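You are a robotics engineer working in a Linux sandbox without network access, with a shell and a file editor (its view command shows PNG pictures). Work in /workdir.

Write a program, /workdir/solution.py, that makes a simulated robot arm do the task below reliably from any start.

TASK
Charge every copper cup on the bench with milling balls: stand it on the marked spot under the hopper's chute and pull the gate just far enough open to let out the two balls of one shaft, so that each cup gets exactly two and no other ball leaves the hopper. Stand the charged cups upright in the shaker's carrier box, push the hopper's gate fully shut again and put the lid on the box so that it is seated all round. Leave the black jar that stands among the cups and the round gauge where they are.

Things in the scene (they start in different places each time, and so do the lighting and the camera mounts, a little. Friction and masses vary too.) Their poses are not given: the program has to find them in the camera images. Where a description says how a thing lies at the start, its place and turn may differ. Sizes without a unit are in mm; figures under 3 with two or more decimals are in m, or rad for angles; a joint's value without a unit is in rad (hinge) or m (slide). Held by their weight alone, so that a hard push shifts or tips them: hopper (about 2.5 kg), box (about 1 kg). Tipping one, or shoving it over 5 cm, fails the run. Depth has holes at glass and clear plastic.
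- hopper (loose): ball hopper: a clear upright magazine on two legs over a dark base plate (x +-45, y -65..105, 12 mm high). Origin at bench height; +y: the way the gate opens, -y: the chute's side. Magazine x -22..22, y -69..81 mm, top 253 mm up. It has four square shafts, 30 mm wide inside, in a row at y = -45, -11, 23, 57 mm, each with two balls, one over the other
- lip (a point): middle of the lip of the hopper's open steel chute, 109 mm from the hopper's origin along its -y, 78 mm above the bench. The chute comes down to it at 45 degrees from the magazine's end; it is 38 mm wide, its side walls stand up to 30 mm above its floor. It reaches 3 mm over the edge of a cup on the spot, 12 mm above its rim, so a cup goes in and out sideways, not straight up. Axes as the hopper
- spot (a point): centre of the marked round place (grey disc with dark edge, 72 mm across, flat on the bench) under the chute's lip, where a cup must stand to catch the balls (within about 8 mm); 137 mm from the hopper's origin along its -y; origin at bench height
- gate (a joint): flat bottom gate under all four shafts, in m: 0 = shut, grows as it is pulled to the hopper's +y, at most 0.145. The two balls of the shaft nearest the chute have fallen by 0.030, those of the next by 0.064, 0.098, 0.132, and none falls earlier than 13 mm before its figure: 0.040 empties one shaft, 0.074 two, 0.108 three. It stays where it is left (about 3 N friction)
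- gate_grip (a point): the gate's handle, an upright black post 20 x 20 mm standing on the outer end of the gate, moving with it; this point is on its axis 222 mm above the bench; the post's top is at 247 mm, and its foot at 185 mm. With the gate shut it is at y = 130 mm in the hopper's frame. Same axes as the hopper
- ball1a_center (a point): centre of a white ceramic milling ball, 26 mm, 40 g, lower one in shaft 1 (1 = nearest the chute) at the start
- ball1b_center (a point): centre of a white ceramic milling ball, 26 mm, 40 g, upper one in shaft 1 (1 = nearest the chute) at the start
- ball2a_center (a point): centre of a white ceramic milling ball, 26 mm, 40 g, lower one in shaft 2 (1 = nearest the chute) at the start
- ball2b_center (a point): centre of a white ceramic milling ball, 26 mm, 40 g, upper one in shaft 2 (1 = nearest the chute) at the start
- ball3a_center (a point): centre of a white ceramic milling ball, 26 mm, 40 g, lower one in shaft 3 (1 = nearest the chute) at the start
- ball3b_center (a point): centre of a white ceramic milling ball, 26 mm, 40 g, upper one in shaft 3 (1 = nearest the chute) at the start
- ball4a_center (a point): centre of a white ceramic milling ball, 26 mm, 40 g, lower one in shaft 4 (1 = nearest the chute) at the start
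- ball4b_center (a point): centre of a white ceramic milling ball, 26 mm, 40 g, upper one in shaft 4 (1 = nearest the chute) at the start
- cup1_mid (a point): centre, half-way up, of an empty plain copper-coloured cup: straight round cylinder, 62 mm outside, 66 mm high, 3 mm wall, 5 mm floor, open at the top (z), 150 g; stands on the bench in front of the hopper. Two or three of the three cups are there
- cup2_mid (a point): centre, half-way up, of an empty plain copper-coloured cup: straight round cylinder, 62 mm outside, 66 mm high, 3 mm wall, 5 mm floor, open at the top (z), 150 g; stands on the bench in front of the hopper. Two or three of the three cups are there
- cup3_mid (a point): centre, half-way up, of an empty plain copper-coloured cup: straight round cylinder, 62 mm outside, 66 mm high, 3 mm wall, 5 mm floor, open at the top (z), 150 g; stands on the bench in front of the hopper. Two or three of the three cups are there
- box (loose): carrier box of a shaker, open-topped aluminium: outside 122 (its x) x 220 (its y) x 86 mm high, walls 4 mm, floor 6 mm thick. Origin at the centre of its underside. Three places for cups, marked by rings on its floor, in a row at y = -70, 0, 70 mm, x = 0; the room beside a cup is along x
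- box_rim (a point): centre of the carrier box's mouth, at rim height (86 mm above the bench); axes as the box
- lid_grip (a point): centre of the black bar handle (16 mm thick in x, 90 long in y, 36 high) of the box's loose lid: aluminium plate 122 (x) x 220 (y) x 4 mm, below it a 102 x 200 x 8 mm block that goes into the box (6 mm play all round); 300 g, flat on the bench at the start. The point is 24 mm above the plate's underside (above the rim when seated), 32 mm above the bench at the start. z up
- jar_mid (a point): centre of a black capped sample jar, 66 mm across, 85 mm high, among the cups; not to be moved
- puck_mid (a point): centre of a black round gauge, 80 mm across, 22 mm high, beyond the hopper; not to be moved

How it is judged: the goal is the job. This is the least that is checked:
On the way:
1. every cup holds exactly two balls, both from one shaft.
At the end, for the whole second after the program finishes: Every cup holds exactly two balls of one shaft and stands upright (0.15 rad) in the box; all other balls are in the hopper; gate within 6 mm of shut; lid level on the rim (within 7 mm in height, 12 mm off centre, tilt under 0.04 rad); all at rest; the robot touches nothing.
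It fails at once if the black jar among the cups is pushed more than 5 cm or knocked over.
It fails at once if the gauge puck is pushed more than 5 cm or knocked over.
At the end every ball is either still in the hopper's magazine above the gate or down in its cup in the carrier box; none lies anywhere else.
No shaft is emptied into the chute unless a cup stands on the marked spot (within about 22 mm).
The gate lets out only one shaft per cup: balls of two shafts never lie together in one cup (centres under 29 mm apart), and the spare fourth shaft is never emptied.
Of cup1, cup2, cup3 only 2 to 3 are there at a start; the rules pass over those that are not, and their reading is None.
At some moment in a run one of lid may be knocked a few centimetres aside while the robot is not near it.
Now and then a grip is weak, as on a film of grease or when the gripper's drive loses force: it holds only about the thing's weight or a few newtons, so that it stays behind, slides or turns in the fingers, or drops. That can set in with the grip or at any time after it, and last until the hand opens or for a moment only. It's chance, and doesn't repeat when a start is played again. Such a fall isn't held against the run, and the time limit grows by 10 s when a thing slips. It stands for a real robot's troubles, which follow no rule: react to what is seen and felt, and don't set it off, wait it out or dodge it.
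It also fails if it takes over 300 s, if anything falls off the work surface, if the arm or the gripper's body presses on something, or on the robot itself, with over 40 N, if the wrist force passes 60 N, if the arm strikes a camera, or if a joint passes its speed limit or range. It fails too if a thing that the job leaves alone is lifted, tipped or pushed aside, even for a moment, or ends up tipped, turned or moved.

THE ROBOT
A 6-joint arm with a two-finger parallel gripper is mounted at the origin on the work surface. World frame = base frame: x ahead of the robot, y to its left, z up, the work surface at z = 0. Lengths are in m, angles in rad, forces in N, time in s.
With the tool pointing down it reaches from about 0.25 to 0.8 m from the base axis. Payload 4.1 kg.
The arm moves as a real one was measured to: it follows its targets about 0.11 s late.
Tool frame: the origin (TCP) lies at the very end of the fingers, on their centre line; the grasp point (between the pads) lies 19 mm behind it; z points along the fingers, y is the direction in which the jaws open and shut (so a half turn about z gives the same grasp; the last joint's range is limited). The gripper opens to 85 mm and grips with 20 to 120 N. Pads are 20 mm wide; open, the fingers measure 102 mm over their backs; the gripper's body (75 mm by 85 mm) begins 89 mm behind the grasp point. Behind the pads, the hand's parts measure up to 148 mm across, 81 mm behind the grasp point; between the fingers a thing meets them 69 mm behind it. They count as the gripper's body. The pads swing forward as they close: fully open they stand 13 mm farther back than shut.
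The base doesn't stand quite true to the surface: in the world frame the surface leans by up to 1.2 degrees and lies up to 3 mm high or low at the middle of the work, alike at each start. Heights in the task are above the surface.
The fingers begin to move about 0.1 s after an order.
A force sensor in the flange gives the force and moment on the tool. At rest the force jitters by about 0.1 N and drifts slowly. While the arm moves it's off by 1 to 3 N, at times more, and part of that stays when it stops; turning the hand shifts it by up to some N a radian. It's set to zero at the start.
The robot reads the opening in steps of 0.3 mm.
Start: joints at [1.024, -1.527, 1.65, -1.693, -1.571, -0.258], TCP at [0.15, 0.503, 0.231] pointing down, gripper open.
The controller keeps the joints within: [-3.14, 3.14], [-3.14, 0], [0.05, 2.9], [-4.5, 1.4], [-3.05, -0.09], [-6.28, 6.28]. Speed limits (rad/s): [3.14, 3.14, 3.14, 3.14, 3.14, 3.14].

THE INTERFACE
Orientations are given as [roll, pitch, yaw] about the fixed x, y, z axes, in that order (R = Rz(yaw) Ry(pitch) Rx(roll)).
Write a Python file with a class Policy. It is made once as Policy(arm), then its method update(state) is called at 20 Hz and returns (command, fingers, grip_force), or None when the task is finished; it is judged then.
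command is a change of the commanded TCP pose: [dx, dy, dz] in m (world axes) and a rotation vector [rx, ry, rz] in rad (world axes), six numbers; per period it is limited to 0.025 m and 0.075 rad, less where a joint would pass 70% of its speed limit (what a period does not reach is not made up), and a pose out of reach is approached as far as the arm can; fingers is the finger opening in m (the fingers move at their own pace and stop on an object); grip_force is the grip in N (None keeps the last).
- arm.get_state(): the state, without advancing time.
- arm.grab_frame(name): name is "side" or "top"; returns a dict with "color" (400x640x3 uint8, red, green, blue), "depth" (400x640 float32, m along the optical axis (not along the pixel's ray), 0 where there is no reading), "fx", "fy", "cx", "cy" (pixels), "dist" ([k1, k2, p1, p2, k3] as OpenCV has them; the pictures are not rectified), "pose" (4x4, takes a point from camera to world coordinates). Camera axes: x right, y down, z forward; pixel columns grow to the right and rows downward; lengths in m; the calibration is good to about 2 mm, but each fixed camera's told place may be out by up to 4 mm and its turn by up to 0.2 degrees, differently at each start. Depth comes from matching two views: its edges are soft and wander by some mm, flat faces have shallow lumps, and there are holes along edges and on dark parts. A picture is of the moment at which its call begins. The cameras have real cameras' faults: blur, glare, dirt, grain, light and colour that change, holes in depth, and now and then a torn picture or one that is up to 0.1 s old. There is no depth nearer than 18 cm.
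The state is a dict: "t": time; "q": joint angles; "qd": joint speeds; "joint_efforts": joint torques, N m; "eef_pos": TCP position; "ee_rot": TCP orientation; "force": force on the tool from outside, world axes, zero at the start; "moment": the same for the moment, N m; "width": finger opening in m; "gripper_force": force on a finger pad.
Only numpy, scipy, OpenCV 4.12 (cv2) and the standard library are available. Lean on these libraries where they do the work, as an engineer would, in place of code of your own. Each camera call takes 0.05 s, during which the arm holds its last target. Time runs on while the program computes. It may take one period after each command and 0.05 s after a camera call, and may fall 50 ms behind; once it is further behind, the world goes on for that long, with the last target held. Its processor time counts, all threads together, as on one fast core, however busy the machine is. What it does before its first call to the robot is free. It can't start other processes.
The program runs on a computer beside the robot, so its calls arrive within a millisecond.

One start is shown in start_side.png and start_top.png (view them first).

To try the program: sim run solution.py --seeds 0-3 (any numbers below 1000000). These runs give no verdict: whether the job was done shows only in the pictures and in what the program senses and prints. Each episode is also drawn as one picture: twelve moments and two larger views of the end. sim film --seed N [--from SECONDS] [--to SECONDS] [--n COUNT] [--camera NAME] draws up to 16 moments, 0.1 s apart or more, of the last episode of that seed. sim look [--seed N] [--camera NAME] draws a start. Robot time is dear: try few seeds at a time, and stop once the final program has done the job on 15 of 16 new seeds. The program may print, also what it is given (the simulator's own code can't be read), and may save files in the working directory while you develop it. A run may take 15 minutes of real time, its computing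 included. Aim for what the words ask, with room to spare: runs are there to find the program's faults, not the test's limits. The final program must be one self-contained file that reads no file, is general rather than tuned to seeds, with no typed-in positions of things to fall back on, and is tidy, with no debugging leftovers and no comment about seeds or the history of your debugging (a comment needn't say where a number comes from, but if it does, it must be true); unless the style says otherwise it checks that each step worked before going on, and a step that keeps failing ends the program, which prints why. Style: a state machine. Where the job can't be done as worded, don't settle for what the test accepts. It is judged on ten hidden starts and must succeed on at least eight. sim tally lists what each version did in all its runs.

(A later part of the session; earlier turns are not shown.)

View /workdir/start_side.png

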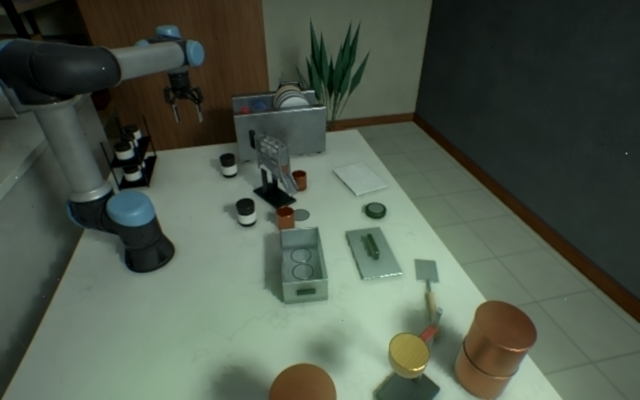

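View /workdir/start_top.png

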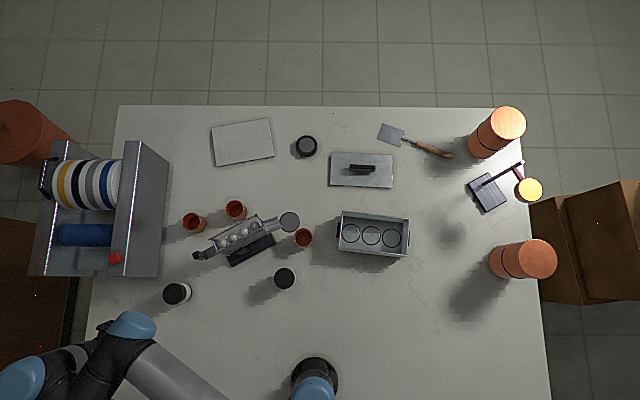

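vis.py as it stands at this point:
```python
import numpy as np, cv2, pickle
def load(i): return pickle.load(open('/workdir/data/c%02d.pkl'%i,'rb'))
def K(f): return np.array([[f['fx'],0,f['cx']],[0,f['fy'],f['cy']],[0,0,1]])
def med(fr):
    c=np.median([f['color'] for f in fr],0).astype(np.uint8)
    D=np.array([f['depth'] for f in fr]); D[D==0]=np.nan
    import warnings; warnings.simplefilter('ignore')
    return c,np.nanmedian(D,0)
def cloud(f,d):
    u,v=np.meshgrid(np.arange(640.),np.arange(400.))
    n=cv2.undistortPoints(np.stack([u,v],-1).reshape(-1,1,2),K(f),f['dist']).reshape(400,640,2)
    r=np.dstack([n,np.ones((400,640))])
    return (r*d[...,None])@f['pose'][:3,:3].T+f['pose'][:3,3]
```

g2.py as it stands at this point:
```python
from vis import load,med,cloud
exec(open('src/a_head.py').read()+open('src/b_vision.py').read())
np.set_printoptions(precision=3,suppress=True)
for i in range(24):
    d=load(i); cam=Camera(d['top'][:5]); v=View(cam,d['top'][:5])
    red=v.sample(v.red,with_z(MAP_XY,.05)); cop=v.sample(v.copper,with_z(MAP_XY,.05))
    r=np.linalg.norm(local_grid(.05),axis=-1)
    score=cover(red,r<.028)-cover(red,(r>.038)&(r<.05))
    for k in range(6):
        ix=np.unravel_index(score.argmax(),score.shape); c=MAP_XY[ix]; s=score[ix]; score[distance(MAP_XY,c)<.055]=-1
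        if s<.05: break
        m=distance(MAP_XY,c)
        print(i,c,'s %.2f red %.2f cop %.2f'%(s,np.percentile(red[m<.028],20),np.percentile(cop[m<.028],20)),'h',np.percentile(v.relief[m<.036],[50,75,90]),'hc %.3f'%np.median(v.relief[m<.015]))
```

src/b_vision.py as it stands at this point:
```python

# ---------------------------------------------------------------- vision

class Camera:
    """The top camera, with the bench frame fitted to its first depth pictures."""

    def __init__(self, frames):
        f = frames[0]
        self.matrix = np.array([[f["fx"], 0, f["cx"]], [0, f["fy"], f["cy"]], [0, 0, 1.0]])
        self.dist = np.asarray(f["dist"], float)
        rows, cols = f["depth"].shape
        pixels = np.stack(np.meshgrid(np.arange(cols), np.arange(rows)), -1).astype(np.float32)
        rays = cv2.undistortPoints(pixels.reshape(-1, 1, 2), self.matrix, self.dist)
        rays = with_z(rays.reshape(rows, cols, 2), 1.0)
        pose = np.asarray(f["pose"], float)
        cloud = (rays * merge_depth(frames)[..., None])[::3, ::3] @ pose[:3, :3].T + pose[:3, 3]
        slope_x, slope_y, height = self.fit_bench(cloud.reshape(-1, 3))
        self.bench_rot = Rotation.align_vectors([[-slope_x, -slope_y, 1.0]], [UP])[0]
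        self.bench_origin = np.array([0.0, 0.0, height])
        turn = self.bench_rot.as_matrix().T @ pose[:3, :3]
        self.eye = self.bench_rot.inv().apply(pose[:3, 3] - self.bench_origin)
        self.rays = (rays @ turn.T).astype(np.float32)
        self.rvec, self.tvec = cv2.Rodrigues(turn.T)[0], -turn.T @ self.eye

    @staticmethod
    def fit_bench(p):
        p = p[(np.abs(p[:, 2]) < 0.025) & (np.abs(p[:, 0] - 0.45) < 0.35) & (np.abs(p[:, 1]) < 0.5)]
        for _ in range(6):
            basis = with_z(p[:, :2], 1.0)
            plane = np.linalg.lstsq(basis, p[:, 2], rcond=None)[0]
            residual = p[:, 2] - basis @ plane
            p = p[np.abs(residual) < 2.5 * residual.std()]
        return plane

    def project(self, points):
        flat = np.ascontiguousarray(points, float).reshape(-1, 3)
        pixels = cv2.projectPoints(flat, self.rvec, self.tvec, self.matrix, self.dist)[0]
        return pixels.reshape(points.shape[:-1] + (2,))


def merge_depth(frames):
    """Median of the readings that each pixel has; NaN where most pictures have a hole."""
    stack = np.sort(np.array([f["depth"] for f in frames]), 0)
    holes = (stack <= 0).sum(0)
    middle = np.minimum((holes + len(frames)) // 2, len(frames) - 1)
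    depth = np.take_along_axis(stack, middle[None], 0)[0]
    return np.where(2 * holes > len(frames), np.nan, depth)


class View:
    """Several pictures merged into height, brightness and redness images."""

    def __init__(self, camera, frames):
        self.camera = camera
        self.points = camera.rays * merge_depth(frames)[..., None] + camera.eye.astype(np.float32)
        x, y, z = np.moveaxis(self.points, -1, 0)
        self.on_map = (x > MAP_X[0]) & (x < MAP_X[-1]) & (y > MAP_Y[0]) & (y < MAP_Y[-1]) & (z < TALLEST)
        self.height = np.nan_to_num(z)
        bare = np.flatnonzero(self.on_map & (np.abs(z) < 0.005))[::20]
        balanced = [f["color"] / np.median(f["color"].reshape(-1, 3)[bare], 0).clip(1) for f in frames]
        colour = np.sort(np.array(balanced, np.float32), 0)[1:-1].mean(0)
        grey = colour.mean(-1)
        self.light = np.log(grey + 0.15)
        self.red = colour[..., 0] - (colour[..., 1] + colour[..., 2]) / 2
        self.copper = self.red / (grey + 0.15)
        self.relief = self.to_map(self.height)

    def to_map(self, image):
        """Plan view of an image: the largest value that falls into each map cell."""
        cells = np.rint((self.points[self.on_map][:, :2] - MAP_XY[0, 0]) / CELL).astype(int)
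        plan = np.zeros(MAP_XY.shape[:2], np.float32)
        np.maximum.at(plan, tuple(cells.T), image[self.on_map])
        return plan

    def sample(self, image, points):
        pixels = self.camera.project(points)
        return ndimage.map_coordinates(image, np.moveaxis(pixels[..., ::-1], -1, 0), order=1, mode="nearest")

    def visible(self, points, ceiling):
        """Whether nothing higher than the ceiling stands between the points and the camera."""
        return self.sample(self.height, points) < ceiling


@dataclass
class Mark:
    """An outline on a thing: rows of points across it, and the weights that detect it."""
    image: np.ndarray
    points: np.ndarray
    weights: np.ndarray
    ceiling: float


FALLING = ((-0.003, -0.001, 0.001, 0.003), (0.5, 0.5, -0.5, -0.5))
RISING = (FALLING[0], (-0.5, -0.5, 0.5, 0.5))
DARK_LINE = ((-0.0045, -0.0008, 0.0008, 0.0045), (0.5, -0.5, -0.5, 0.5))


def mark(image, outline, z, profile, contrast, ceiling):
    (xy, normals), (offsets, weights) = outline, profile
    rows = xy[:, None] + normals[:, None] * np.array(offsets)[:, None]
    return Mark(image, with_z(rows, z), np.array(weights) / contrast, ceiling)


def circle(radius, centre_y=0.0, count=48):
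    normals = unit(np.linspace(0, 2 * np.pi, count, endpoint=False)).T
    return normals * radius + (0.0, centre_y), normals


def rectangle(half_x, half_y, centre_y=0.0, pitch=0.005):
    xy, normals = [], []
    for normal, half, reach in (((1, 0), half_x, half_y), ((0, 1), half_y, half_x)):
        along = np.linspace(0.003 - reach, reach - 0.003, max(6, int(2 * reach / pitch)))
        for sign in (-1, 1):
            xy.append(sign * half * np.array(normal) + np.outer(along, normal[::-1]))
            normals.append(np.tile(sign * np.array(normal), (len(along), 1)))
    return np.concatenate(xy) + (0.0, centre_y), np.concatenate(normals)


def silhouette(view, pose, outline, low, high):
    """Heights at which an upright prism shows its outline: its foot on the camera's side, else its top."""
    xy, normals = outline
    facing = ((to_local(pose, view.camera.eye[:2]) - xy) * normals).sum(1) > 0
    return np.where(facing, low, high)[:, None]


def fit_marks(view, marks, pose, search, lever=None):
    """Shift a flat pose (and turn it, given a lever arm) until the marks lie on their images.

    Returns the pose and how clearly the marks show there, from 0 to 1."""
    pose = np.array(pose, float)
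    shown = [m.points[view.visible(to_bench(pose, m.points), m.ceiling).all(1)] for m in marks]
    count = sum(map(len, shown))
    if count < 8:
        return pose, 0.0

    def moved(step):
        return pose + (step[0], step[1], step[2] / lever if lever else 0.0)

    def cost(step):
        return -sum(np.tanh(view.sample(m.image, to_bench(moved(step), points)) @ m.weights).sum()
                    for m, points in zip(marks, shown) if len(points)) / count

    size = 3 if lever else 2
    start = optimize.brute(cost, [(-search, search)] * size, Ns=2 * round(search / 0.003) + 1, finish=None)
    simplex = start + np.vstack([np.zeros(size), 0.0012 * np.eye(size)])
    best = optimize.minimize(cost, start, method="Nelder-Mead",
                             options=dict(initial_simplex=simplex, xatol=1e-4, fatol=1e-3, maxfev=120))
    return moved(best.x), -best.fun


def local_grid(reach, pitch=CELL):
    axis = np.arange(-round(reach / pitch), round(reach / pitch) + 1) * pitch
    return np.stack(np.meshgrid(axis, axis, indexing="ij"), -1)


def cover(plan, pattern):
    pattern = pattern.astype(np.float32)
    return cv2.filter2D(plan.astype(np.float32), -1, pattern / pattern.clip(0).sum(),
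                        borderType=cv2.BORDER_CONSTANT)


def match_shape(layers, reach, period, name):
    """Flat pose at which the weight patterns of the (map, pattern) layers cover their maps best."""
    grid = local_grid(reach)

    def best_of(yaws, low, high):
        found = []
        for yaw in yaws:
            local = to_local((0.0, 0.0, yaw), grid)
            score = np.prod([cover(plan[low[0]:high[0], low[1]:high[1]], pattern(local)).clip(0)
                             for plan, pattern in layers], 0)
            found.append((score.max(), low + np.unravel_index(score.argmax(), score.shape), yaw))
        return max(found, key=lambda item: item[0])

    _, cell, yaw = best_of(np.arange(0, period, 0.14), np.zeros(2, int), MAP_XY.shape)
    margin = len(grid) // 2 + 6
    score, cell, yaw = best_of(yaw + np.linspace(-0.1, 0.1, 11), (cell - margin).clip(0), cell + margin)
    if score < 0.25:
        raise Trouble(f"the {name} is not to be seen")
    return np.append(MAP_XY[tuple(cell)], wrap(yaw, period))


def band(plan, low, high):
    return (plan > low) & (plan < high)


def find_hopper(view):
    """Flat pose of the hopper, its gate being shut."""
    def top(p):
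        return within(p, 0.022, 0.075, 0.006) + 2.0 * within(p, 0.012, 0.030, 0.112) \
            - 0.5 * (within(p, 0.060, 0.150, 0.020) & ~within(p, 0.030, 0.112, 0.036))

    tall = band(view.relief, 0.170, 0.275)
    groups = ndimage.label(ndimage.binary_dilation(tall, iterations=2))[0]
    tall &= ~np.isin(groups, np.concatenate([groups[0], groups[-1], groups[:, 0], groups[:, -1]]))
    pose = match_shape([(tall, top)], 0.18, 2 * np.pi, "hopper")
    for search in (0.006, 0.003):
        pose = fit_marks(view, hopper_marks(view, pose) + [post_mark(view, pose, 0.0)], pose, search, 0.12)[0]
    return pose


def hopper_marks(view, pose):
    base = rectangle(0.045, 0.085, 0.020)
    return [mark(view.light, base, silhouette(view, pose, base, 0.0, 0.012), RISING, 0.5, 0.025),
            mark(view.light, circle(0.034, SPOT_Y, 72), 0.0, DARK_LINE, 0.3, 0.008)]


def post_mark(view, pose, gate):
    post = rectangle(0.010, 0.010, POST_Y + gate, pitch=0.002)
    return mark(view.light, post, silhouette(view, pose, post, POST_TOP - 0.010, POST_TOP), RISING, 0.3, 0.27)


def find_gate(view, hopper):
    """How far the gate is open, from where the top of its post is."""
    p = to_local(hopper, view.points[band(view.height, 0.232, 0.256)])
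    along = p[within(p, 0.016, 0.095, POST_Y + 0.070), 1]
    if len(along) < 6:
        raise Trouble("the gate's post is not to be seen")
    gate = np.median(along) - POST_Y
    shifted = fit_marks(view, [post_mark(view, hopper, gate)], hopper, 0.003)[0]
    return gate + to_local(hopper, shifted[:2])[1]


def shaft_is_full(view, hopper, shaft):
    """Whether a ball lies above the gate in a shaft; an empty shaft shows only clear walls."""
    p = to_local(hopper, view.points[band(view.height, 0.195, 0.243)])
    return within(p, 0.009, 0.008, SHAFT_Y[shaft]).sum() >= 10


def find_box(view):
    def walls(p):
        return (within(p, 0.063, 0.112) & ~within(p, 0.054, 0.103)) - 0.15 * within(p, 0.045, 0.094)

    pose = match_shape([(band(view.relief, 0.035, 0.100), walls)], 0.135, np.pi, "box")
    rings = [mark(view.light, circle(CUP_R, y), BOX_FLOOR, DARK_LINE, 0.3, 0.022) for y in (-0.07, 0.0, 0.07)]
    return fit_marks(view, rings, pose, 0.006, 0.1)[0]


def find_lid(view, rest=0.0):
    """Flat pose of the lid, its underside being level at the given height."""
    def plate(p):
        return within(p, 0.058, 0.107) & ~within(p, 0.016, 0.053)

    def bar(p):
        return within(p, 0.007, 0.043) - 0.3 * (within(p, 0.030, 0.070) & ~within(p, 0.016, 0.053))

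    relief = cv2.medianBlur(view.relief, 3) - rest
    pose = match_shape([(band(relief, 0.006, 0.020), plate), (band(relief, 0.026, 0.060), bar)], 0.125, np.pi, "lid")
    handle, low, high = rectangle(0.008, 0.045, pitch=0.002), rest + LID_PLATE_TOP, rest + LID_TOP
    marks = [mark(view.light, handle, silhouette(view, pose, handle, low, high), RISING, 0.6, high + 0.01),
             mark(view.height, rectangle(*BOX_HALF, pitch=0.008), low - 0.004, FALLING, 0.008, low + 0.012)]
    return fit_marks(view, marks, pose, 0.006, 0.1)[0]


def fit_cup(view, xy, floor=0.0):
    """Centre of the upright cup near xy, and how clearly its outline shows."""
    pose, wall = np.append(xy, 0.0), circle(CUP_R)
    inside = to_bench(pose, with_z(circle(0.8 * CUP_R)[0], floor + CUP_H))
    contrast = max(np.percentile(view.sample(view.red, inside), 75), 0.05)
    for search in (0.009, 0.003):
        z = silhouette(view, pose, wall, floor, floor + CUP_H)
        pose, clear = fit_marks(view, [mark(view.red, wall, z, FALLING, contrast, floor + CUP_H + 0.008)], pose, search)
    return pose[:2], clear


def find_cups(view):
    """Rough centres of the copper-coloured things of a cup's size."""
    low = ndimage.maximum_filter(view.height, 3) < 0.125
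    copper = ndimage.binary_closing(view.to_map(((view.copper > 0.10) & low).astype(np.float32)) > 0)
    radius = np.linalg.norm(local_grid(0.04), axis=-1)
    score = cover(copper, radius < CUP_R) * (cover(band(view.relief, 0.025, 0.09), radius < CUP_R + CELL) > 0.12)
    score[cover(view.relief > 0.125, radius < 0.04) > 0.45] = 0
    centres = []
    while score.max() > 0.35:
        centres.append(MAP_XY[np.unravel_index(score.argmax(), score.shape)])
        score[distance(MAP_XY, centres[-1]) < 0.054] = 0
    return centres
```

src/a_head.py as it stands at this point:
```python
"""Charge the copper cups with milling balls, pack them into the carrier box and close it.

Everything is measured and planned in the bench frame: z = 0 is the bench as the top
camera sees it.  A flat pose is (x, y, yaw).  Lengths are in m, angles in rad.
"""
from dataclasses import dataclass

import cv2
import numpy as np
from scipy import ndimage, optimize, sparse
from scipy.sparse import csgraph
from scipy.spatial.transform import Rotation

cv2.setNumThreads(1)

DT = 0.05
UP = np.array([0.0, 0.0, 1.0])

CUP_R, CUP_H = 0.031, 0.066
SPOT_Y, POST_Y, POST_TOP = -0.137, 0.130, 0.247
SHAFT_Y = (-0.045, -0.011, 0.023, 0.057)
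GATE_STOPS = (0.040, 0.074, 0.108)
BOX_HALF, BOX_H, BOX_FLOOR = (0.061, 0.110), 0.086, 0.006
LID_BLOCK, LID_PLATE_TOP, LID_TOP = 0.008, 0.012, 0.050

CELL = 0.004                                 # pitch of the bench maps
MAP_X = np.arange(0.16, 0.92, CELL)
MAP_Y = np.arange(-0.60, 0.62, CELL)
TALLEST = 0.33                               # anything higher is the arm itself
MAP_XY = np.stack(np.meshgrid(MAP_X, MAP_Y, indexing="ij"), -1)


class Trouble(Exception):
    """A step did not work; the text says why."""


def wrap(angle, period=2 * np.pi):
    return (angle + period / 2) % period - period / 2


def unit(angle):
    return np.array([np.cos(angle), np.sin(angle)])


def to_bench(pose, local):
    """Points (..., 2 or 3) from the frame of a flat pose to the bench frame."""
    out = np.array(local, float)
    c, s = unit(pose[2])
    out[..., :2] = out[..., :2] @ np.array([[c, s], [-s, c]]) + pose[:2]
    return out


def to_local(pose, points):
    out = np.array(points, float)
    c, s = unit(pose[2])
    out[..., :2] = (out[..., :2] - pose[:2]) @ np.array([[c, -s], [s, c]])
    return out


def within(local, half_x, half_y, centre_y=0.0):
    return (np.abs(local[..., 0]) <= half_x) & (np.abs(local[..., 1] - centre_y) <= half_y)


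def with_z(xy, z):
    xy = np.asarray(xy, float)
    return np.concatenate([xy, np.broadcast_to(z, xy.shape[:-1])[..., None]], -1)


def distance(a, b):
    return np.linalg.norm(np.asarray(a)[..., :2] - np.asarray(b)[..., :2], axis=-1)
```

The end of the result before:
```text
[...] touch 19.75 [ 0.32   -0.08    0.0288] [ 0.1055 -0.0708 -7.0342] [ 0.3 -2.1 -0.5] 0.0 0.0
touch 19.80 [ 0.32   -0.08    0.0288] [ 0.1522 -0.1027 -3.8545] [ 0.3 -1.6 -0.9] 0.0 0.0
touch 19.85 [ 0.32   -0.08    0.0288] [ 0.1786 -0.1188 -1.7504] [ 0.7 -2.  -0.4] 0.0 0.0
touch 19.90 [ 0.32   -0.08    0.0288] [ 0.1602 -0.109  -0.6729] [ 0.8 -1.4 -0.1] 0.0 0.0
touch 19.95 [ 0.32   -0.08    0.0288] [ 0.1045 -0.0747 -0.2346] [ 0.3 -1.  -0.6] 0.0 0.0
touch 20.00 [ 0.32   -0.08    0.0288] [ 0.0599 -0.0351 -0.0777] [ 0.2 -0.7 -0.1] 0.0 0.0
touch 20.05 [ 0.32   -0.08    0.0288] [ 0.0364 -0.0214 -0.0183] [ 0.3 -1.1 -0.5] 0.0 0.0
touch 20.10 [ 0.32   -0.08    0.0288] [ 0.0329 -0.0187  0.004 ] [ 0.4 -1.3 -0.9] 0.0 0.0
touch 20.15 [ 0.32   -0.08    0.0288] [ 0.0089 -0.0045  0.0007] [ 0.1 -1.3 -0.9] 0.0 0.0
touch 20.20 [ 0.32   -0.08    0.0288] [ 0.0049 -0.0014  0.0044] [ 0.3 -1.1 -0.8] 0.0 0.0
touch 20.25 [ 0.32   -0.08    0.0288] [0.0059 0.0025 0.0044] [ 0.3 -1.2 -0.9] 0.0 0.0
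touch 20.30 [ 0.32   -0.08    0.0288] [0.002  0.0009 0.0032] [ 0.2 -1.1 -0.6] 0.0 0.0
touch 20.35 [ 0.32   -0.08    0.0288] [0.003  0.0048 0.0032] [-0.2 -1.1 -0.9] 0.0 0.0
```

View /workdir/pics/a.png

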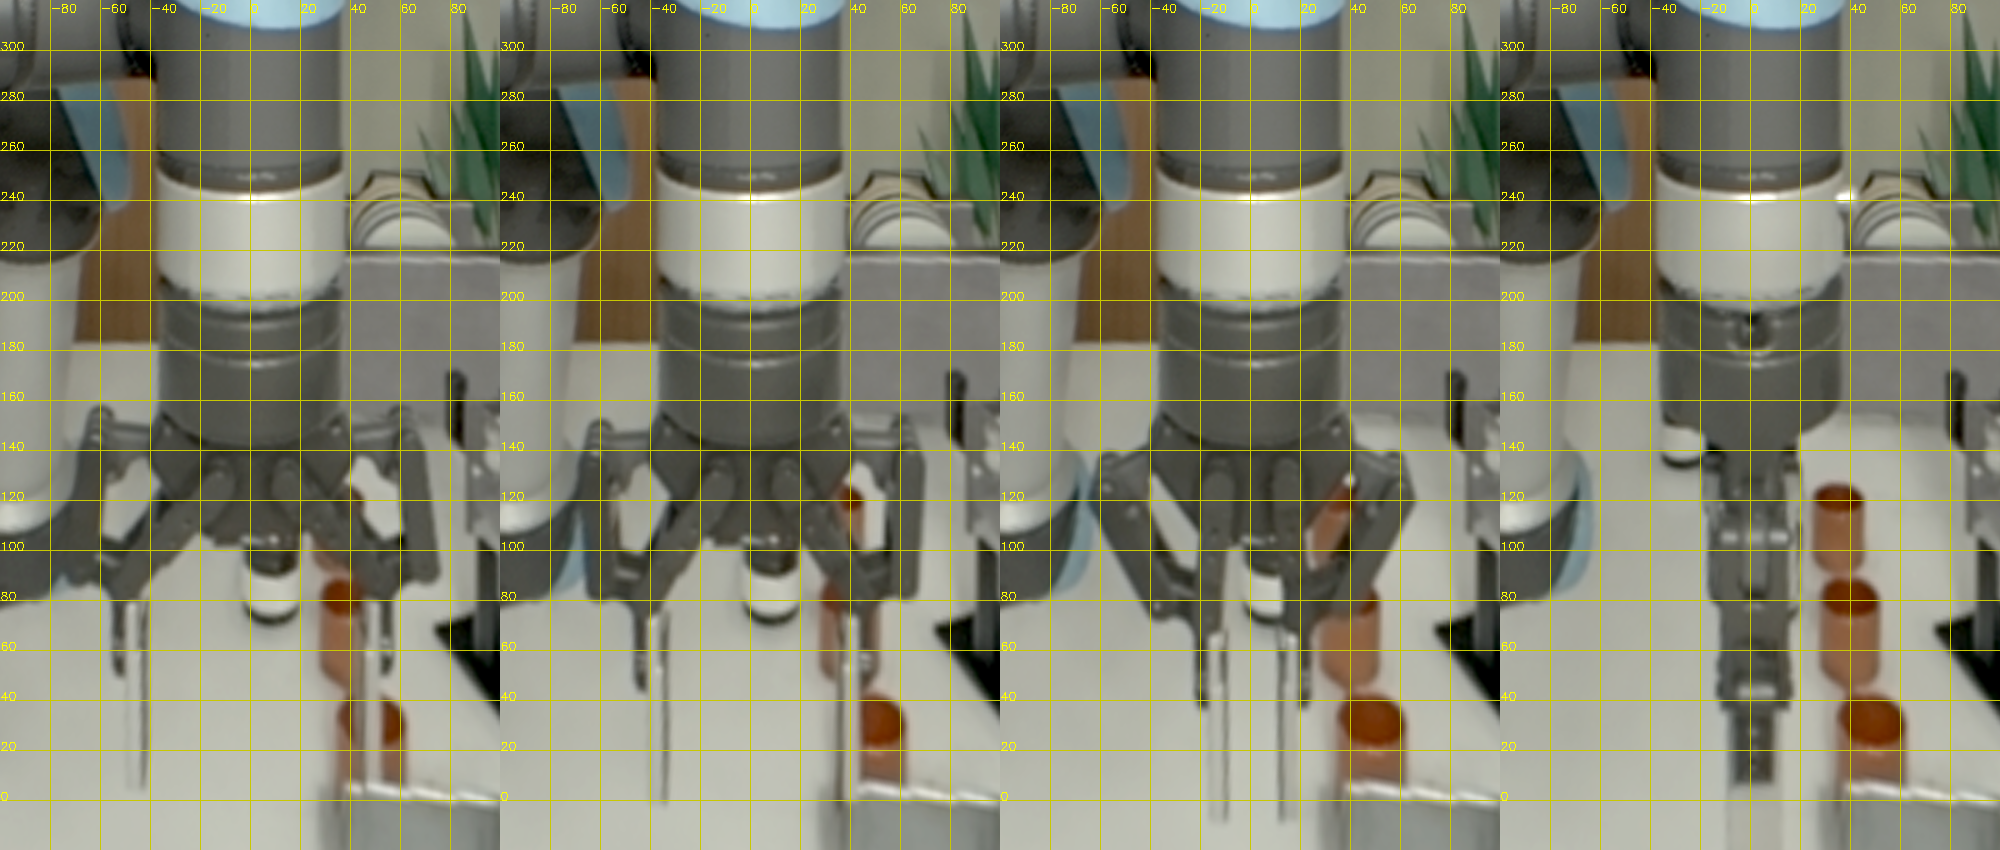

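```bash
cd /workdir; python3 - <<'E'
s=open('src/b_vision.py').read()
s=s[:s.index("def find_cups(view)")]+'''def find_cups(view):
    """Rough centres of the copper-coloured things of a cup's size."""
    coarse = MAP_XY[::2, ::2]
    radius = np.linalg.norm(local_grid(0.05, 2 * CELL), axis=-1)
    red = view.sample(view.red, with_z(coarse, 0.05))
    score = cover(red, radius < 0.030) - cover(red, band(radius, 0.038, 0.051))
    centres = []
    while score.max() > 0.025:
        peak, centre = score.max(), coarse[np.unravel_index(score.argmax(), score.shape)]
        away = distance(coarse, centre)
        score[away < 0.052] = 0
        ring = np.argsort(away, axis=None)[:40]
        heights = view.relief[distance(MAP_XY, centre) < 0.034]
        raised = np.percentile(heights, 90) > 0.015 and np.percentile(heights, 65) < 0.075
        filled = np.percentile(red.flat[ring], 30) - np.median(red[band(away, 0.038, 0.051)]) > 0.15 * peak
        if raised and filled and np.hypot(*centre) < REACH[1] and heights.max() < 0.275:
            centres.append(centre)
    return centres


def find_clutter(view, known):
    """Solids around whatever else stands on the bench."""
    height = cv2.medianBlur(view.height, 3)
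    level = cv2.morphologyEx(height, cv2.MORPH_GRADIENT, np.ones((3, 3), np.uint8)) < 0.016
    relief = view.to_map(height * level)
    mask = ndimage.binary_opening(ndimage.binary_closing(relief > 0.008))
    mask[mask] = flat_gap(known, MAP_XY[mask]).min(-1) > 0.010
    groups, count = ndimage.label(mask)
    solids = []
    for group in range(1, count + 1):
        cells = groups == group
        if cells.sum() < 14:
            continue
        xy, top = MAP_XY[cells].astype(np.float32) * 1000, relief[cells].max() + 0.003
        (x, y), (length, width), angle = cv2.minAreaRect(xy)
        centre, radius = cv2.minEnclosingCircle(xy)
        if np.pi * radius ** 2 < length * width:
            solids.append(solid((centre[0] / 1000, centre[1] / 1000, 0), 0, 0, 0, top, radius=radius / 1000 + 0.010))
        else:
            solids.append(solid((x / 1000, y / 1000, np.radians(angle)), length / 2000, width / 2000, 0, top,
                                radius=0.010))
    return solids

'''
open('src/b_vision.py','w').write(s)
s=open('src/a_head.py').read()
s=s.replace("CELL = 0.004 ","REACH = (0.28, 0.78)                         # distances from the base axis at which the hand works\n\nCELL = 0.004 ")
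s=s.replace("A flat pose is (x, y, yaw).  Lengths are in m, angles in rad.","""A flat pose is (x, y, yaw).  A hand pose is (x, y, z, yaw, tilt): the
TCP, the direction of the jaws, and a lean about that direction.  Lengths are in m, angles
in rad.""")
open('src/a_head.py','w').write(s)
E
cat > src/c_geom.py <<'E'

# ---------------------------------------------------------------- shapes
# A solid is an upright prism with rounded corners: (x, y, yaw, half_x, half_y, radius, low, high).
# A part of the moving body is an upright cylinder: (x, y, z, radius, half_height).

def solid(pose, half_x, half_y, low, high, centre=(0.0, 0.0), radius=0.0):
    return (*to_bench(np.asarray(pose, float), centre), pose[2], half_x, half_y, radius, low, high)


def hopper_solids(pose, gate):
    chute = [solid(pose, 0.022, 0.0075, 0.077 + step, 0.122 + step, (0, -0.1025 + step)) for step in (0, 0.015, 0.03)]
    return chute + [solid(pose, 0.045, 0.085, 0.0, 0.012, (0, 0.020)),
                    solid(pose, 0.031, 0.014, 0.0, 0.130, (0, 0.040)),
                    solid(pose, 0.023, 0.075, 0.115, 0.253, (0, 0.006)),
                    solid(pose, 0.017, 0.031 + gate / 2, 0.178, 0.187, (0, 0.111 + gate / 2)),
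                    solid(pose, 0.010, 0.010, 0.185, POST_TOP, (0, POST_Y + gate))]


def box_solids(pose):
    half_x, half_y = BOX_HALF
    return [wall for sign in (-1, 1) for wall in (
        solid(pose, 0.002, half_y, 0.0, BOX_H, (sign * (half_x - 0.002), 0)),
        solid(pose, half_x, 0.002, 0.0, BOX_H, (0, sign * (half_y - 0.002))),
        solid(pose, 0.028, 0.006, 0.0, 0.075, (0, sign * (half_y + 0.006))))]


def lid_solids(pose, rest):
    return [solid(pose, *BOX_HALF, rest, rest + LID_PLATE_TOP), solid(pose, 0.008, 0.045, rest, rest + LID_TOP)]


def cup_solid(xy, floor=0.0):
    return solid((xy[0], xy[1], 0.0), 0, 0, floor, floor + CUP_H, radius=CUP_R)


def flat_gap(solids, xy):
    """Distance in plan from each point (..., 2) to each solid; negative inside."""
    x, y, yaw, half_x, half_y, radius = np.asarray(solids, np.float32).T[:6]
    dx, dy = xy[..., :1].astype(np.float32) - x, xy[..., 1:2].astype(np.float32) - y
    c, s = np.cos(yaw), np.sin(yaw)
    return outside(np.abs(dx * c + dy * s) - half_x, np.abs(dy * c - dx * s) - half_y) - radius


def outside(a, b):
    return np.sqrt(a.clip(0) ** 2 + b.clip(0) ** 2) + np.maximum(a, b).clip(None, 0)


def clearance(solids, parts):
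    """Least distance from any solid to each body, given as parts (..., n, 5)."""
    solids, parts = np.asarray(solids, np.float32), parts.astype(np.float32)
    z, radius, half_height = parts[..., 2:3], parts[..., 3:4], parts[..., 4:5]
    vertical = np.maximum(solids[:, 6] - z, z - solids[:, 7]) - half_height
    return outside(flat_gap(solids, parts) - radius, vertical).min((-1, -2))


def tool_axes(poses):
    """The tool's x, y and z axes for hand poses (..., 5)."""
    yaw, tilt = poses[..., 3], poses[..., 4:5]
    jaw = np.stack([np.cos(yaw), np.sin(yaw), 0 * yaw], -1)
    ahead = np.cross(UP, jaw) * np.sin(tilt) - UP * np.cos(tilt)
    return np.cross(jaw, ahead), jaw, ahead


def arm_layout(poses):
    """Wrist joint centres (..., 3, 3), base angle and elbow cosine of a UR5e at the hand poses."""
    ahead = tool_axes(poses)[2]
    third = poses[..., :3] - 0.308 * ahead
    base = np.arctan2(third[..., 1], third[..., 0]) - np.arcsin((0.1333 / distance(third, (0, 0))).clip(0, 1))
    side = np.stack([-np.sin(base), np.cos(base), 0 * base], -1)
    outward = np.cross(ahead, side)
    second = third - 0.0997 * outward / np.linalg.norm(outward, axis=-1, keepdims=True)
    first = second - 0.1333 * side
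    span = np.linalg.norm(first - 0.1625 * UP, axis=-1)
    return np.stack([first, second, third], -2), base, (span ** 2 - 0.425 ** 2 - 0.3922 ** 2) / (2 * 0.425 * 0.3922)


def reachable(poses):
    return (np.abs(arm_layout(poses)[2] - 0.04) < 0.92) & (distance(poses, (0, 0)) > REACH[0] - 0.02)


def hand_parts(poses, opening):
    """Cylinders that cover the fingers, the gripper and the wrist."""
    inner, back = opening / 2, 0.013 * (opening / FULL_OPEN) ** 2.5
    rows = [(0, 0, 0.125, 0.030, 0.017)] + [(0, 0, d, 0.040, 0.014) for d in np.arange(0.16, 0.30, 0.026)]
    for side in (-1, 1):
        for x in (-1, 1):
            rows += [(x * 0.0055, side * (inner + 0.0043), back + d, 0.0045, 0.007) for d in (0.007, 0.021, 0.035)]
            rows += [(x * 0.008, side * (inner + 0.008), back + d, 0.0075, 0.009) for d in (0.051, 0.069)]
            rows += [(x * 0.011, side * y, d, 0.009, 0.010)
                     for y, d in np.linspace((inner + 0.004, back + 0.087), (0.018, 0.122), 3)]
        rows += [(0, side * y, d, 0.016, 0.011)
                 for y, d in np.linspace((inner + 0.016, back + 0.087), (0.053, 0.145), 4)]
    rows = np.array(rows)
    across, jaw, ahead = (axis[..., None, :] for axis in tool_axes(poses))
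    centres = poses[..., None, :3] + rows[:, :1] * across + rows[:, 1:2] * jaw - rows[:, 2:3] * ahead
    centres = np.concatenate([centres, arm_layout(poses)[0]], -2)
    sizes = np.vstack([rows[:, 3:], [(0.060, 0.050), (0.055, 0.045), (0.050, 0.045)]])
    return np.concatenate([centres, np.broadcast_to(sizes, centres.shape[:-1] + (2,))], -1)


@dataclass
class Load:
    """A thing in the fingers.  Its parts have their y along the pads and z = 0 at its underside."""
    name: str
    width: float         # between the pads
    release: float       # opening that lets it go
    grip_height: float   # of the TCP above its underside
    parts: np.ndarray

    def body(self, poses):
        """Cylinders that cover the hand and the thing, which stays upright."""
        c, s = np.cos(poses[..., 3:4]), np.sin(poses[..., 3:4])
        x, y, z, radius, half_height = self.parts.T
        parts = np.broadcast_arrays(poses[..., :1] + c * x - s * y, poses[..., 1:2] + s * x + c * y,
                                    poses[..., 2:3] + z - self.grip_height, radius, half_height)
        return np.concatenate([hand_parts(poses, self.width), np.stack(parts, -1)], -2)


FULL_OPEN = 0.085
CUP = Load("cup", 2 * CUP_R, 0.072, 0.030, np.array([(0, 0, CUP_H / 2, CUP_R, CUP_H / 2)]))
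LID = Load("lid", 0.016, 0.040, 0.027, np.array(
    [(x, y, 0.006, 0.008, 0.006) for x, y in rectangle(0.055, 0.104, pitch=0.014)[0]]
    + [(0, y, 0.006, 0.058, 0.006) for y in (-0.05, 0.0, 0.05)]))


# ---------------------------------------------------------------- planning

TRAVEL_Z = 0.31      # height of the TCP at which the empty hand passes over everything
SKIM = 0.005         # lift for sliding a thing in or out under the chute
CARRY_LIFT = 0.014   # things are carried low, so that one that slips does not fall far
HURDLE = 0.028       # room left over whatever a thing has to be lifted across
SIDE_ROOM = 0.018    # room left beside whatever it is carried past


def raised(pose, lift):
    return pose + (0.0, 0.0, lift, 0.0, 0.0)


def densify(path, step):
    """Poses along a polyline, at most a step apart (0.1 m counting as much as a radian)."""
    path = np.asarray(path, float)
    pieces = [path[:1]]
    for a, b in zip(path, path[1:]):
        length = max(np.linalg.norm(b[:3] - a[:3]), 0.1 * np.abs(b[3:] - a[3:]).max())
        pieces.append(np.linspace(a, b, int(length / step) + 2)[1:])
    return np.concatenate(pieces)


def way_out(pose):
    """The empty hand's path from a pose: back along the fingers, then up to travelling height."""
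    back = pose - np.append(min(0.12, max(TRAVEL_Z - pose[2], 0)) * tool_axes(pose)[2], (0, 0))
    return np.array([pose, back, raised(back, max(TRAVEL_Z - back[2], 0))])


def hand_room(solids, pose, opening):
    """Least clearance of the empty hand on its way to or from a pose."""
    poses = densify(way_out(pose), 0.025)
    return clearance(solids, hand_parts(poses, opening)).min() if reachable(poses).all() else -1.0


def nearby(solids, xy, reach):
    solids = np.asarray(solids)
    gaps = flat_gap(solids, np.asarray(xy)[:2])
    return solids[gaps <= max(reach, gaps.min())]


def choose_yaw(solids, xyz, tilt, opening, liked, enough=0.016):
    """The hand pose at a point that has the most room, or enough of it and a yaw near the liked one."""
    solids = nearby(solids, xyz, 0.12 + 0.6 * tilt)
    period = 2 * np.pi if tilt else np.pi
    poses = [np.array([*xyz, liked + turn, tilt]) for turn in np.arange(-period / 2, period / 2 - 0.01, np.pi / 12)]
    rooms = [hand_room(solids, pose, opening) for pose in poses]
    best = np.argmax([min(room, enough) - 0.002 * abs(pose[3] - liked) for pose, room in zip(poses, rooms)])
    return poses[best], rooms[best]


@dataclass
class Grasp:
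    pose: np.ndarray
    opening: float
    room: float


def grasp_cup(solids, xy, floor, liked):
    """The best grasp of a standing cup: upright if there is room, else leaning away from the obstacle."""
    best = None
    for tilt in (0.0, 0.2, 0.4, 0.6):
        for opening in (FULL_OPEN, 0.074):
            pose, room = choose_yaw(solids, (*xy, floor + CUP.grip_height), tilt, opening, liked)
            room = min(room, (opening - CUP.width) / 2)
            if best is None or room > best.room + 0.001:
                best = Grasp(pose, opening, room)
            if best.room > 0.008:
                return best
        if best.room > 0.0055:
            break
    return best


def passable(solids, load, path):
    """Whether a load keeps its distance all along a path, or as much of it as at the path's ends."""
    poses = densify(path, 0.008)
    gaps = clearance(solids, load.body(poses))
    from_end = np.linalg.norm(poses[:, None, :3] - poses[[0, -1], :3], axis=-1)
    wanted = np.minimum(gaps[[0, -1]] - 0.001 - SKIM * (gaps[[0, -1]] > 0.009) + 0.03 * from_end, 0.008).min(1)
    return bool((gaps >= wanted).all() and reachable(poses).all())


def carry_heights(solids, load, start, goal, grid):
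    """For each grid cell, the lowest TCP height at which hand and load, turning as they go, are clear."""
    pitch = grid[1, 0, 0] - grid[0, 0, 0]
    tops = np.where(flat_gap(solids, grid) < pitch / 2, np.asarray(solids)[:, 7], -1).max(-1).astype(np.float32)
    poses = np.linspace(start, goal, int(abs(goal[3] - start[3]) / 0.15) + 2)
    parts = load.body(poses)
    parts[..., :3] -= poses[:, None, :3]
    parts = parts.reshape(-1, 5)
    undersides = np.floor((parts[:, 2] - parts[:, 4]) / 0.01 + 0.01) * 0.01
    heights = np.full(tops.shape, load.grip_height + CARRY_LIFT, np.float32)
    for underside in np.unique(undersides):
        x, y, _, radius, _ = parts[undersides == underside].T
        offsets = local_grid((np.hypot(x, y) + radius).max() + SIDE_ROOM, pitch)
        footprint = (np.hypot(offsets[..., :1] - x, offsets[..., 1:] - y) < radius + SIDE_ROOM).any(-1)
        room = HURDLE if underside < 0 else 0.012
        heights = np.maximum(heights, cv2.dilate(tops, footprint.astype(np.uint8)) + room - underside)
    return heights


def escape(solids, load, pose, grid, heights, toward):
    """A short checked path from where a load rests to a cell of the carrying map, and that cell."""
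    away = distance(grid, pose)
    cost = away + 2.0 * (heights - pose[2]).clip(0) + 0.5 * distance(grid, toward)
    cost[(away > 0.22) | ~band(distance(grid, (0, 0)), *REACH)] = np.inf
    solids = nearby(solids, pose, 0.45)
    for _ in range(60):
        cell = np.unravel_index(cost.argmin(), cost.shape)
        if np.isinf(cost[cell]):
            break
        end = np.array([*grid[cell], max(heights[cell], pose[2] + SKIM), *pose[3:]])
        for z in (pose[2] + SKIM, end[2]):
            path = [pose, np.array([*pose[:2], z, *pose[3:]]), np.array([*end[:2], z, *pose[3:]]), end]
            if passable(solids, load, path):
                return path, cell
        cost[(distance(grid, grid[cell]) < 0.02) & (np.abs(heights - heights[cell]) < 0.01)] = np.inf
    raise Trouble(f"there is no way to carry the {load.name}")


def cheapest_route(cost, start, goal):
    """Cells of the cheapest 8-connected route over a cost map."""
    index = np.arange(cost.size).reshape(cost.shape)
    pairs = [(index[:-1], index[1:], 1.0), (index[:, :-1], index[:, 1:], 1.0),
             (index[:-1, :-1], index[1:, 1:], np.sqrt(2)), (index[:-1, 1:], index[1:, :-1], np.sqrt(2))]
    a, b = (np.concatenate([pair[k].ravel() for pair in pairs]) for k in (0, 1))
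    lengths = np.concatenate([np.full(pair[0].size, pair[2]) for pair in pairs])
    graph = sparse.csr_matrix((lengths * (cost.flat[a] + cost.flat[b]), (a, b)), (cost.size, cost.size))
    previous = csgraph.dijkstra(graph, directed=False, indices=index[goal], return_predecessors=True)[1]
    route = [index[start]]
    while route[-1] != index[goal]:
        route.append(previous[route[-1]])
    return np.unravel_index(route, cost.shape)


def plan_carry(solids, load, start, goal):
    """Legs that take a load from start to just above goal, keeping low and going round things."""
    direct = [start, raised(start, SKIM), raised(goal, SKIM), goal]
    if distance(start, goal) < 0.12 and passable(solids, load, direct):
        return [direct[:2], direct[1:3]]
    grid = MAP_XY[::2, ::2]
    heights = carry_heights(solids, load, start, goal, grid)
    leave, first = escape(solids, load, start, grid, heights, goal)
    enter, last = escape(solids, load, goal, grid, heights, start)
    lift = heights - load.grip_height - CARRY_LIFT
    cost = 1 + 40 * lift + 400 * (lift - 0.12).clip(0) + 1e3 * ~band(distance(grid, (0, 0)), *REACH)
    cells = cheapest_route(cost + 0.5 * ndimage.uniform_filter(cost.clip(0, 8), 5), first, last)
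    xy = np.vstack([grid[first], ndimage.uniform_filter1d(grid[cells], 5, axis=0, mode="nearest"), grid[last]])
    along = np.append(0, np.cumsum(distance(xy[1:], xy[:-1])))
    needed = np.concatenate([[leave[-1][2]], heights[cells], [enter[-1][2]]])
    z = (needed - 3.0 * (np.abs(along[:, None] - along) - 0.01).clip(0)).max(1)
    turn = np.linspace(start[3:], goal[3:], len(xy))
    route = [leave[-1], *np.column_stack([xy, z, turn]), enter[-1]]
    legs = [leave[:2], leave[1:3], leave[2:], route, enter[:1:-1], enter[2:0:-1]]
    return [leg for leg in legs if np.ptp(leg, axis=0).max() > 1e-4]

E
cat > src/d_robot.py <<'E'

# ---------------------------------------------------------------- motion

GRIP_FORCE = 20.0    # the least: a thing that is pressed on slides in the fingers before the wrist is overloaded
NO_MOVE = np.zeros(6)


class Robot:
    """Moves the hand in the bench frame.  The motions are generators of controller commands."""

    def __init__(self, state, camera):
        self.state, self.camera = state, camera
        middle = camera.bench_rot.apply((0.5, 0.0, 0.0))[2] + camera.bench_origin[2]
        self.offset = (np.clip(middle, -0.003, 0.003) - middle) * UP    # error of the camera's told place
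        self.opening = FULL_OPEN
        self.load = None
        self.trail = []
        self.pose = np.zeros(5)
        self.synchronise()

    def measured(self):
        return self.camera.bench_rot.inv().apply(self.state["eef_pos"] - self.camera.bench_origin) - self.offset

    def synchronise(self):
        """Take the pose at which the arm rests as the commanded one."""
        self.position = np.array(self.state["eef_pos"], float)
        self.rotation = Rotation.from_euler("xyz", self.state["ee_rot"])
        _, jaw, ahead = (self.camera.bench_rot.inv() * self.rotation).as_matrix().T
        yaw = self.pose[3] + wrap(np.arctan2(jaw[1], jaw[0]) - self.pose[3])
        self.pose = np.array([*self.measured(), yaw, np.arctan2(ahead @ np.cross(UP, jaw), -ahead[2])])

    def command(self, pose):
        position = self.camera.bench_rot.apply(pose[:3] + self.offset) + self.camera.bench_origin
        rotation = self.camera.bench_rot * Rotation.from_matrix(np.column_stack(tool_axes(pose)))
        change = np.concatenate([position - self.position, (rotation * self.rotation.inv()).as_rotvec()])
        self.pose, self.position, self.rotation = np.array(pose), position, rotation
        return change

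    def wait(self, seconds):
        for _ in range(round(seconds / DT)):
            yield NO_MOVE

    def timed(self, path, speed):
        """One pose per period along a path, within the speed limits and with eased corners."""
        poses = densify(path, 0.01)
        _, base, elbow = arm_layout(poses)
        rates = [(poses[:, 3], 1.2), (poses[:, 4], 0.6), (base, 1.3), (base - poses[:, 3], 1.8),
                 (np.arccos(elbow.clip(-1, 1)), 1.3)]
        spans = np.max([np.linalg.norm(np.diff(poses[:, :3], axis=0), axis=1) / speed]
                       + [np.abs(np.diff(angle)) / rate for angle, rate in rates], 0)
        clock = np.append(0, np.cumsum(spans + 1e-9))
        ease = int(np.clip(speed / 0.9 / DT, 1, 7))
        ticks = np.arange(1 - ease, np.ceil(clock[-1] / DT) + ease) * DT
        return np.column_stack([np.convolve(np.interp(ticks, clock, column), np.ones(ease) / ease, "valid")
                                for column in poses.T])[1:]

    def follow(self, path, speed, feel=None):
        """Move along a path and come to rest.  With feel, a force of that size ends the move: returns True."""
        reference = np.array(self.state["force"])
        poses = self.timed([self.pose, *path], speed)
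        for tick in range(len(poses) + 12):
            arrived = np.linalg.norm(self.state["eef_pos"] - self.position) < 0.0004
            if tick >= len(poses) + 2 and arrived and np.abs(self.state["qd"]).max() < 0.03:
                return False
            yield self.command(poses[min(tick, len(poses) - 1)])
            self.trail.append(self.pose)
            force = np.linalg.norm(self.state["force"] - reference)
            if force > (feel or 18.0):
                yield from self.halt()
                if feel:
                    return True
                raise Trouble(f"the hand ran into something ({force:.0f} N)")
            if self.load and self.state["width"] < self.load.width - 0.006:
                name, self.load, self.opening = self.load.name, None, self.state["width"]
                yield from self.wait(0.4)
                raise Slip(f"the {name} slipped from the fingers")
        self.synchronise()
        raise Trouble("the arm did not reach its target")

    def halt(self):
        """Pull the target back to where the hand is, so that it does not press on."""
        stop = np.append(self.measured(), self.pose[3:])
        while np.abs(stop - self.pose).max() > 1e-9:
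            yield self.command(self.pose + (stop - self.pose).clip(-0.014, 0.014))
        yield from self.wait(0.25)

    def travel(self, pose):
        """Take the empty hand up, and round the base to a pose at travelling height."""
        out = way_out(self.pose)
        yield from self.follow(out[1:], 0.30)
        ends = np.array([out[-1], pose])
        radius, bearing = (np.linspace(*values, 12) for values in (distance(ends, (0, 0)), np.arctan2(ends[:, 1], ends[:, 0])))
        path = np.linspace(*ends, 12)
        path[:, :2] = (unit(bearing) * radius).T
        yield from self.follow(path, 0.45)

    def facing(self, pose):
        """The same grasp, with the yaw that is the least turn away and far from the last joint's limits."""
        period = 2 * np.pi if pose[4] else np.pi
        near = np.clip(self.pose[3], -1.8, 0.6)
        return np.array([*pose[:3], near + wrap(pose[3] - near, period), pose[4]])

    def reach(self, pose, opening, stop_short=0.0):
        """Bring the open fingers to a pose from above."""
        down = way_out(self.facing(pose))[::-1]
        yield from self.follow(way_out(self.pose)[1:], 0.30)
        self.opening = opening
        yield from self.travel(down[0])
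        if pose[4]:
            yield from self.follow(down[1:2], 0.20)
        yield from self.follow([raised(down[2], stop_short)], 0.20)

    def fingers(self, opening):
        """Move the fingers and wait until they have stopped."""
        self.opening = opening
        yield from self.wait(0.2)
        widths = []
        while len(widths) < 4 or (np.ptp(widths[-4:]) > 0.0004 and len(widths) < 30):
            widths.append(self.state["width"])
            yield NO_MOVE

    def grip(self, width, name):
        before = self.opening
        yield from self.fingers(max(width - 0.014, 0.0))
        found = self.state["width"]
        if abs(found - width) > 0.003:
            yield from self.fingers(before)
            raise Trouble(f"the fingers closed to {found * 1000:.0f} mm on the {name}")

    def set_down(self, goal, creep):
        """Lower the load, creeping over the last stretch until it stands.  Returns how far above goal it did."""
        touched = False
        if self.pose[2] > goal[2] + creep + 0.001:
            touched = yield from self.follow([raised(goal, creep)], 0.08, feel=8.0)
        if not touched:
            yield from self.follow([raised(goal, -0.004)], 0.008, feel=4.0)
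        return self.pose[2] - goal[2]

    def let_go(self):
        opening, self.load = self.load.release, None
        yield from self.fingers(opening)

E
sed -i 's/^def wrap(/class Slip(Trouble):\n    """A thing got away from the fingers."""\n\n\ndef wrap(/' src/a_head.py
cat > g3.py <<'E'
from vis import load,med,cloud
exec(open('src/a_head.py').read()+open('src/b_vision.py').read()+open('src/c_geom.py').read())
import time
np.set_printoptions(precision=3,suppress=True,linewidth=200)
ims=[]
def px(p): return tuple(np.rint([(0.6-p[1])*550,(0.9-p[0])*550]).astype(int).tolist())
for i in range(24):
    d=load(i); cam=Camera(d['top'][:5]); v=View(cam,d['top'][:5]); hp=find_hopper(v); bx=find_box(v); lid=find_lid(v); cups=[fit_cup(v,c) for c in find_cups(v)]
    q=[round(float(c[1]),2) for c in cups]; cups=[c[0] for c in cups]
    fixed=hopper_solids(hp,0)+box_solids(bx)+lid_solids(lid,0)
    cl=find_clutter(v,fixed+[solid(bx,*BOX_HALF,0,1)]+[cup_solid(c) for c in cups]); fixed+=cl
    im=np.full((400,660,3),255,np.uint8); S=np.array(fixed+[cup_solid(c) for c in cups])
    G=np.stack(np.meshgrid(.9-np.arange(400)/550,.6-np.arange(660)/550,indexing='ij'),-1)
    H=np.where(flat_gap(S,G)<0,S[:,7],0).max(-1); im[H>0]=cv2.applyColorMap((H/.27*255).clip(0,255).astype(np.uint8),cv2.COLORMAP_TURBO)[H>0]
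    spot=to_bench(hp,(0,SPOT_Y)); cv2.circle(im,px(spot),19,(0,0,0)); cv2.putText(im,str(i),(5,20),0,.7,(0,0,255),2)
    print(i,len(cups),q,len(cl))
    for k,c in enumerate(cups):
        sol=fixed+[cup_solid(o) for o in cups if o is not c]
        t=time.process_time(); g=grasp_cup(sol,c,0,hp[2]); t1=time.process_time()
        goal,room=choose_yaw(sol,(*spot,.03),g.pose[4],.072,hp[2]); goal[3]=g.pose[3]+wrap(goal[3]-g.pose[3],2*np.pi if goal[4] else np.pi)
        gap=flat_gap(sol[8:],spot).min()-CUP_R
        cv2.line(im,px(c+unit(g.pose[3])*.05),px(c-unit(g.pose[3])*.05),(0,0,0),2)
        msg=''
        if gap>.003:
          try:
            legs=plan_carry(sol,CUP,g.pose,goal); P=np.concatenate([densify(l,.005) for l in legs])
            for p in P: cv2.circle(im,px(p),1,(0,0,255) if p[2]>.06 else (0,130,0),-1)
            msg='legs %d zmax %.3f minclear %.3f'%(len(legs),P[:,2].max(),clearance(sol,CUP.body(P)).min())
          except Trouble as e: msg=str(e)
        print('   ',to_local(hp,c),g.pose[3:],g.opening,'room %.3f goalroom %.3f gap %.3f'%(g.room,room,gap),msg,'t %.2f %.2f'%(t1-t,time.process_time()-t1))
    ims.append(im)
for k in range(2): cv2.imwrite('pics/%s.png'%'ab'[k],np.vstack([np.hstack(ims[j:j+3]) for j in range(12*k,12*k+12,3)]))
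E
python3 g3.py
```

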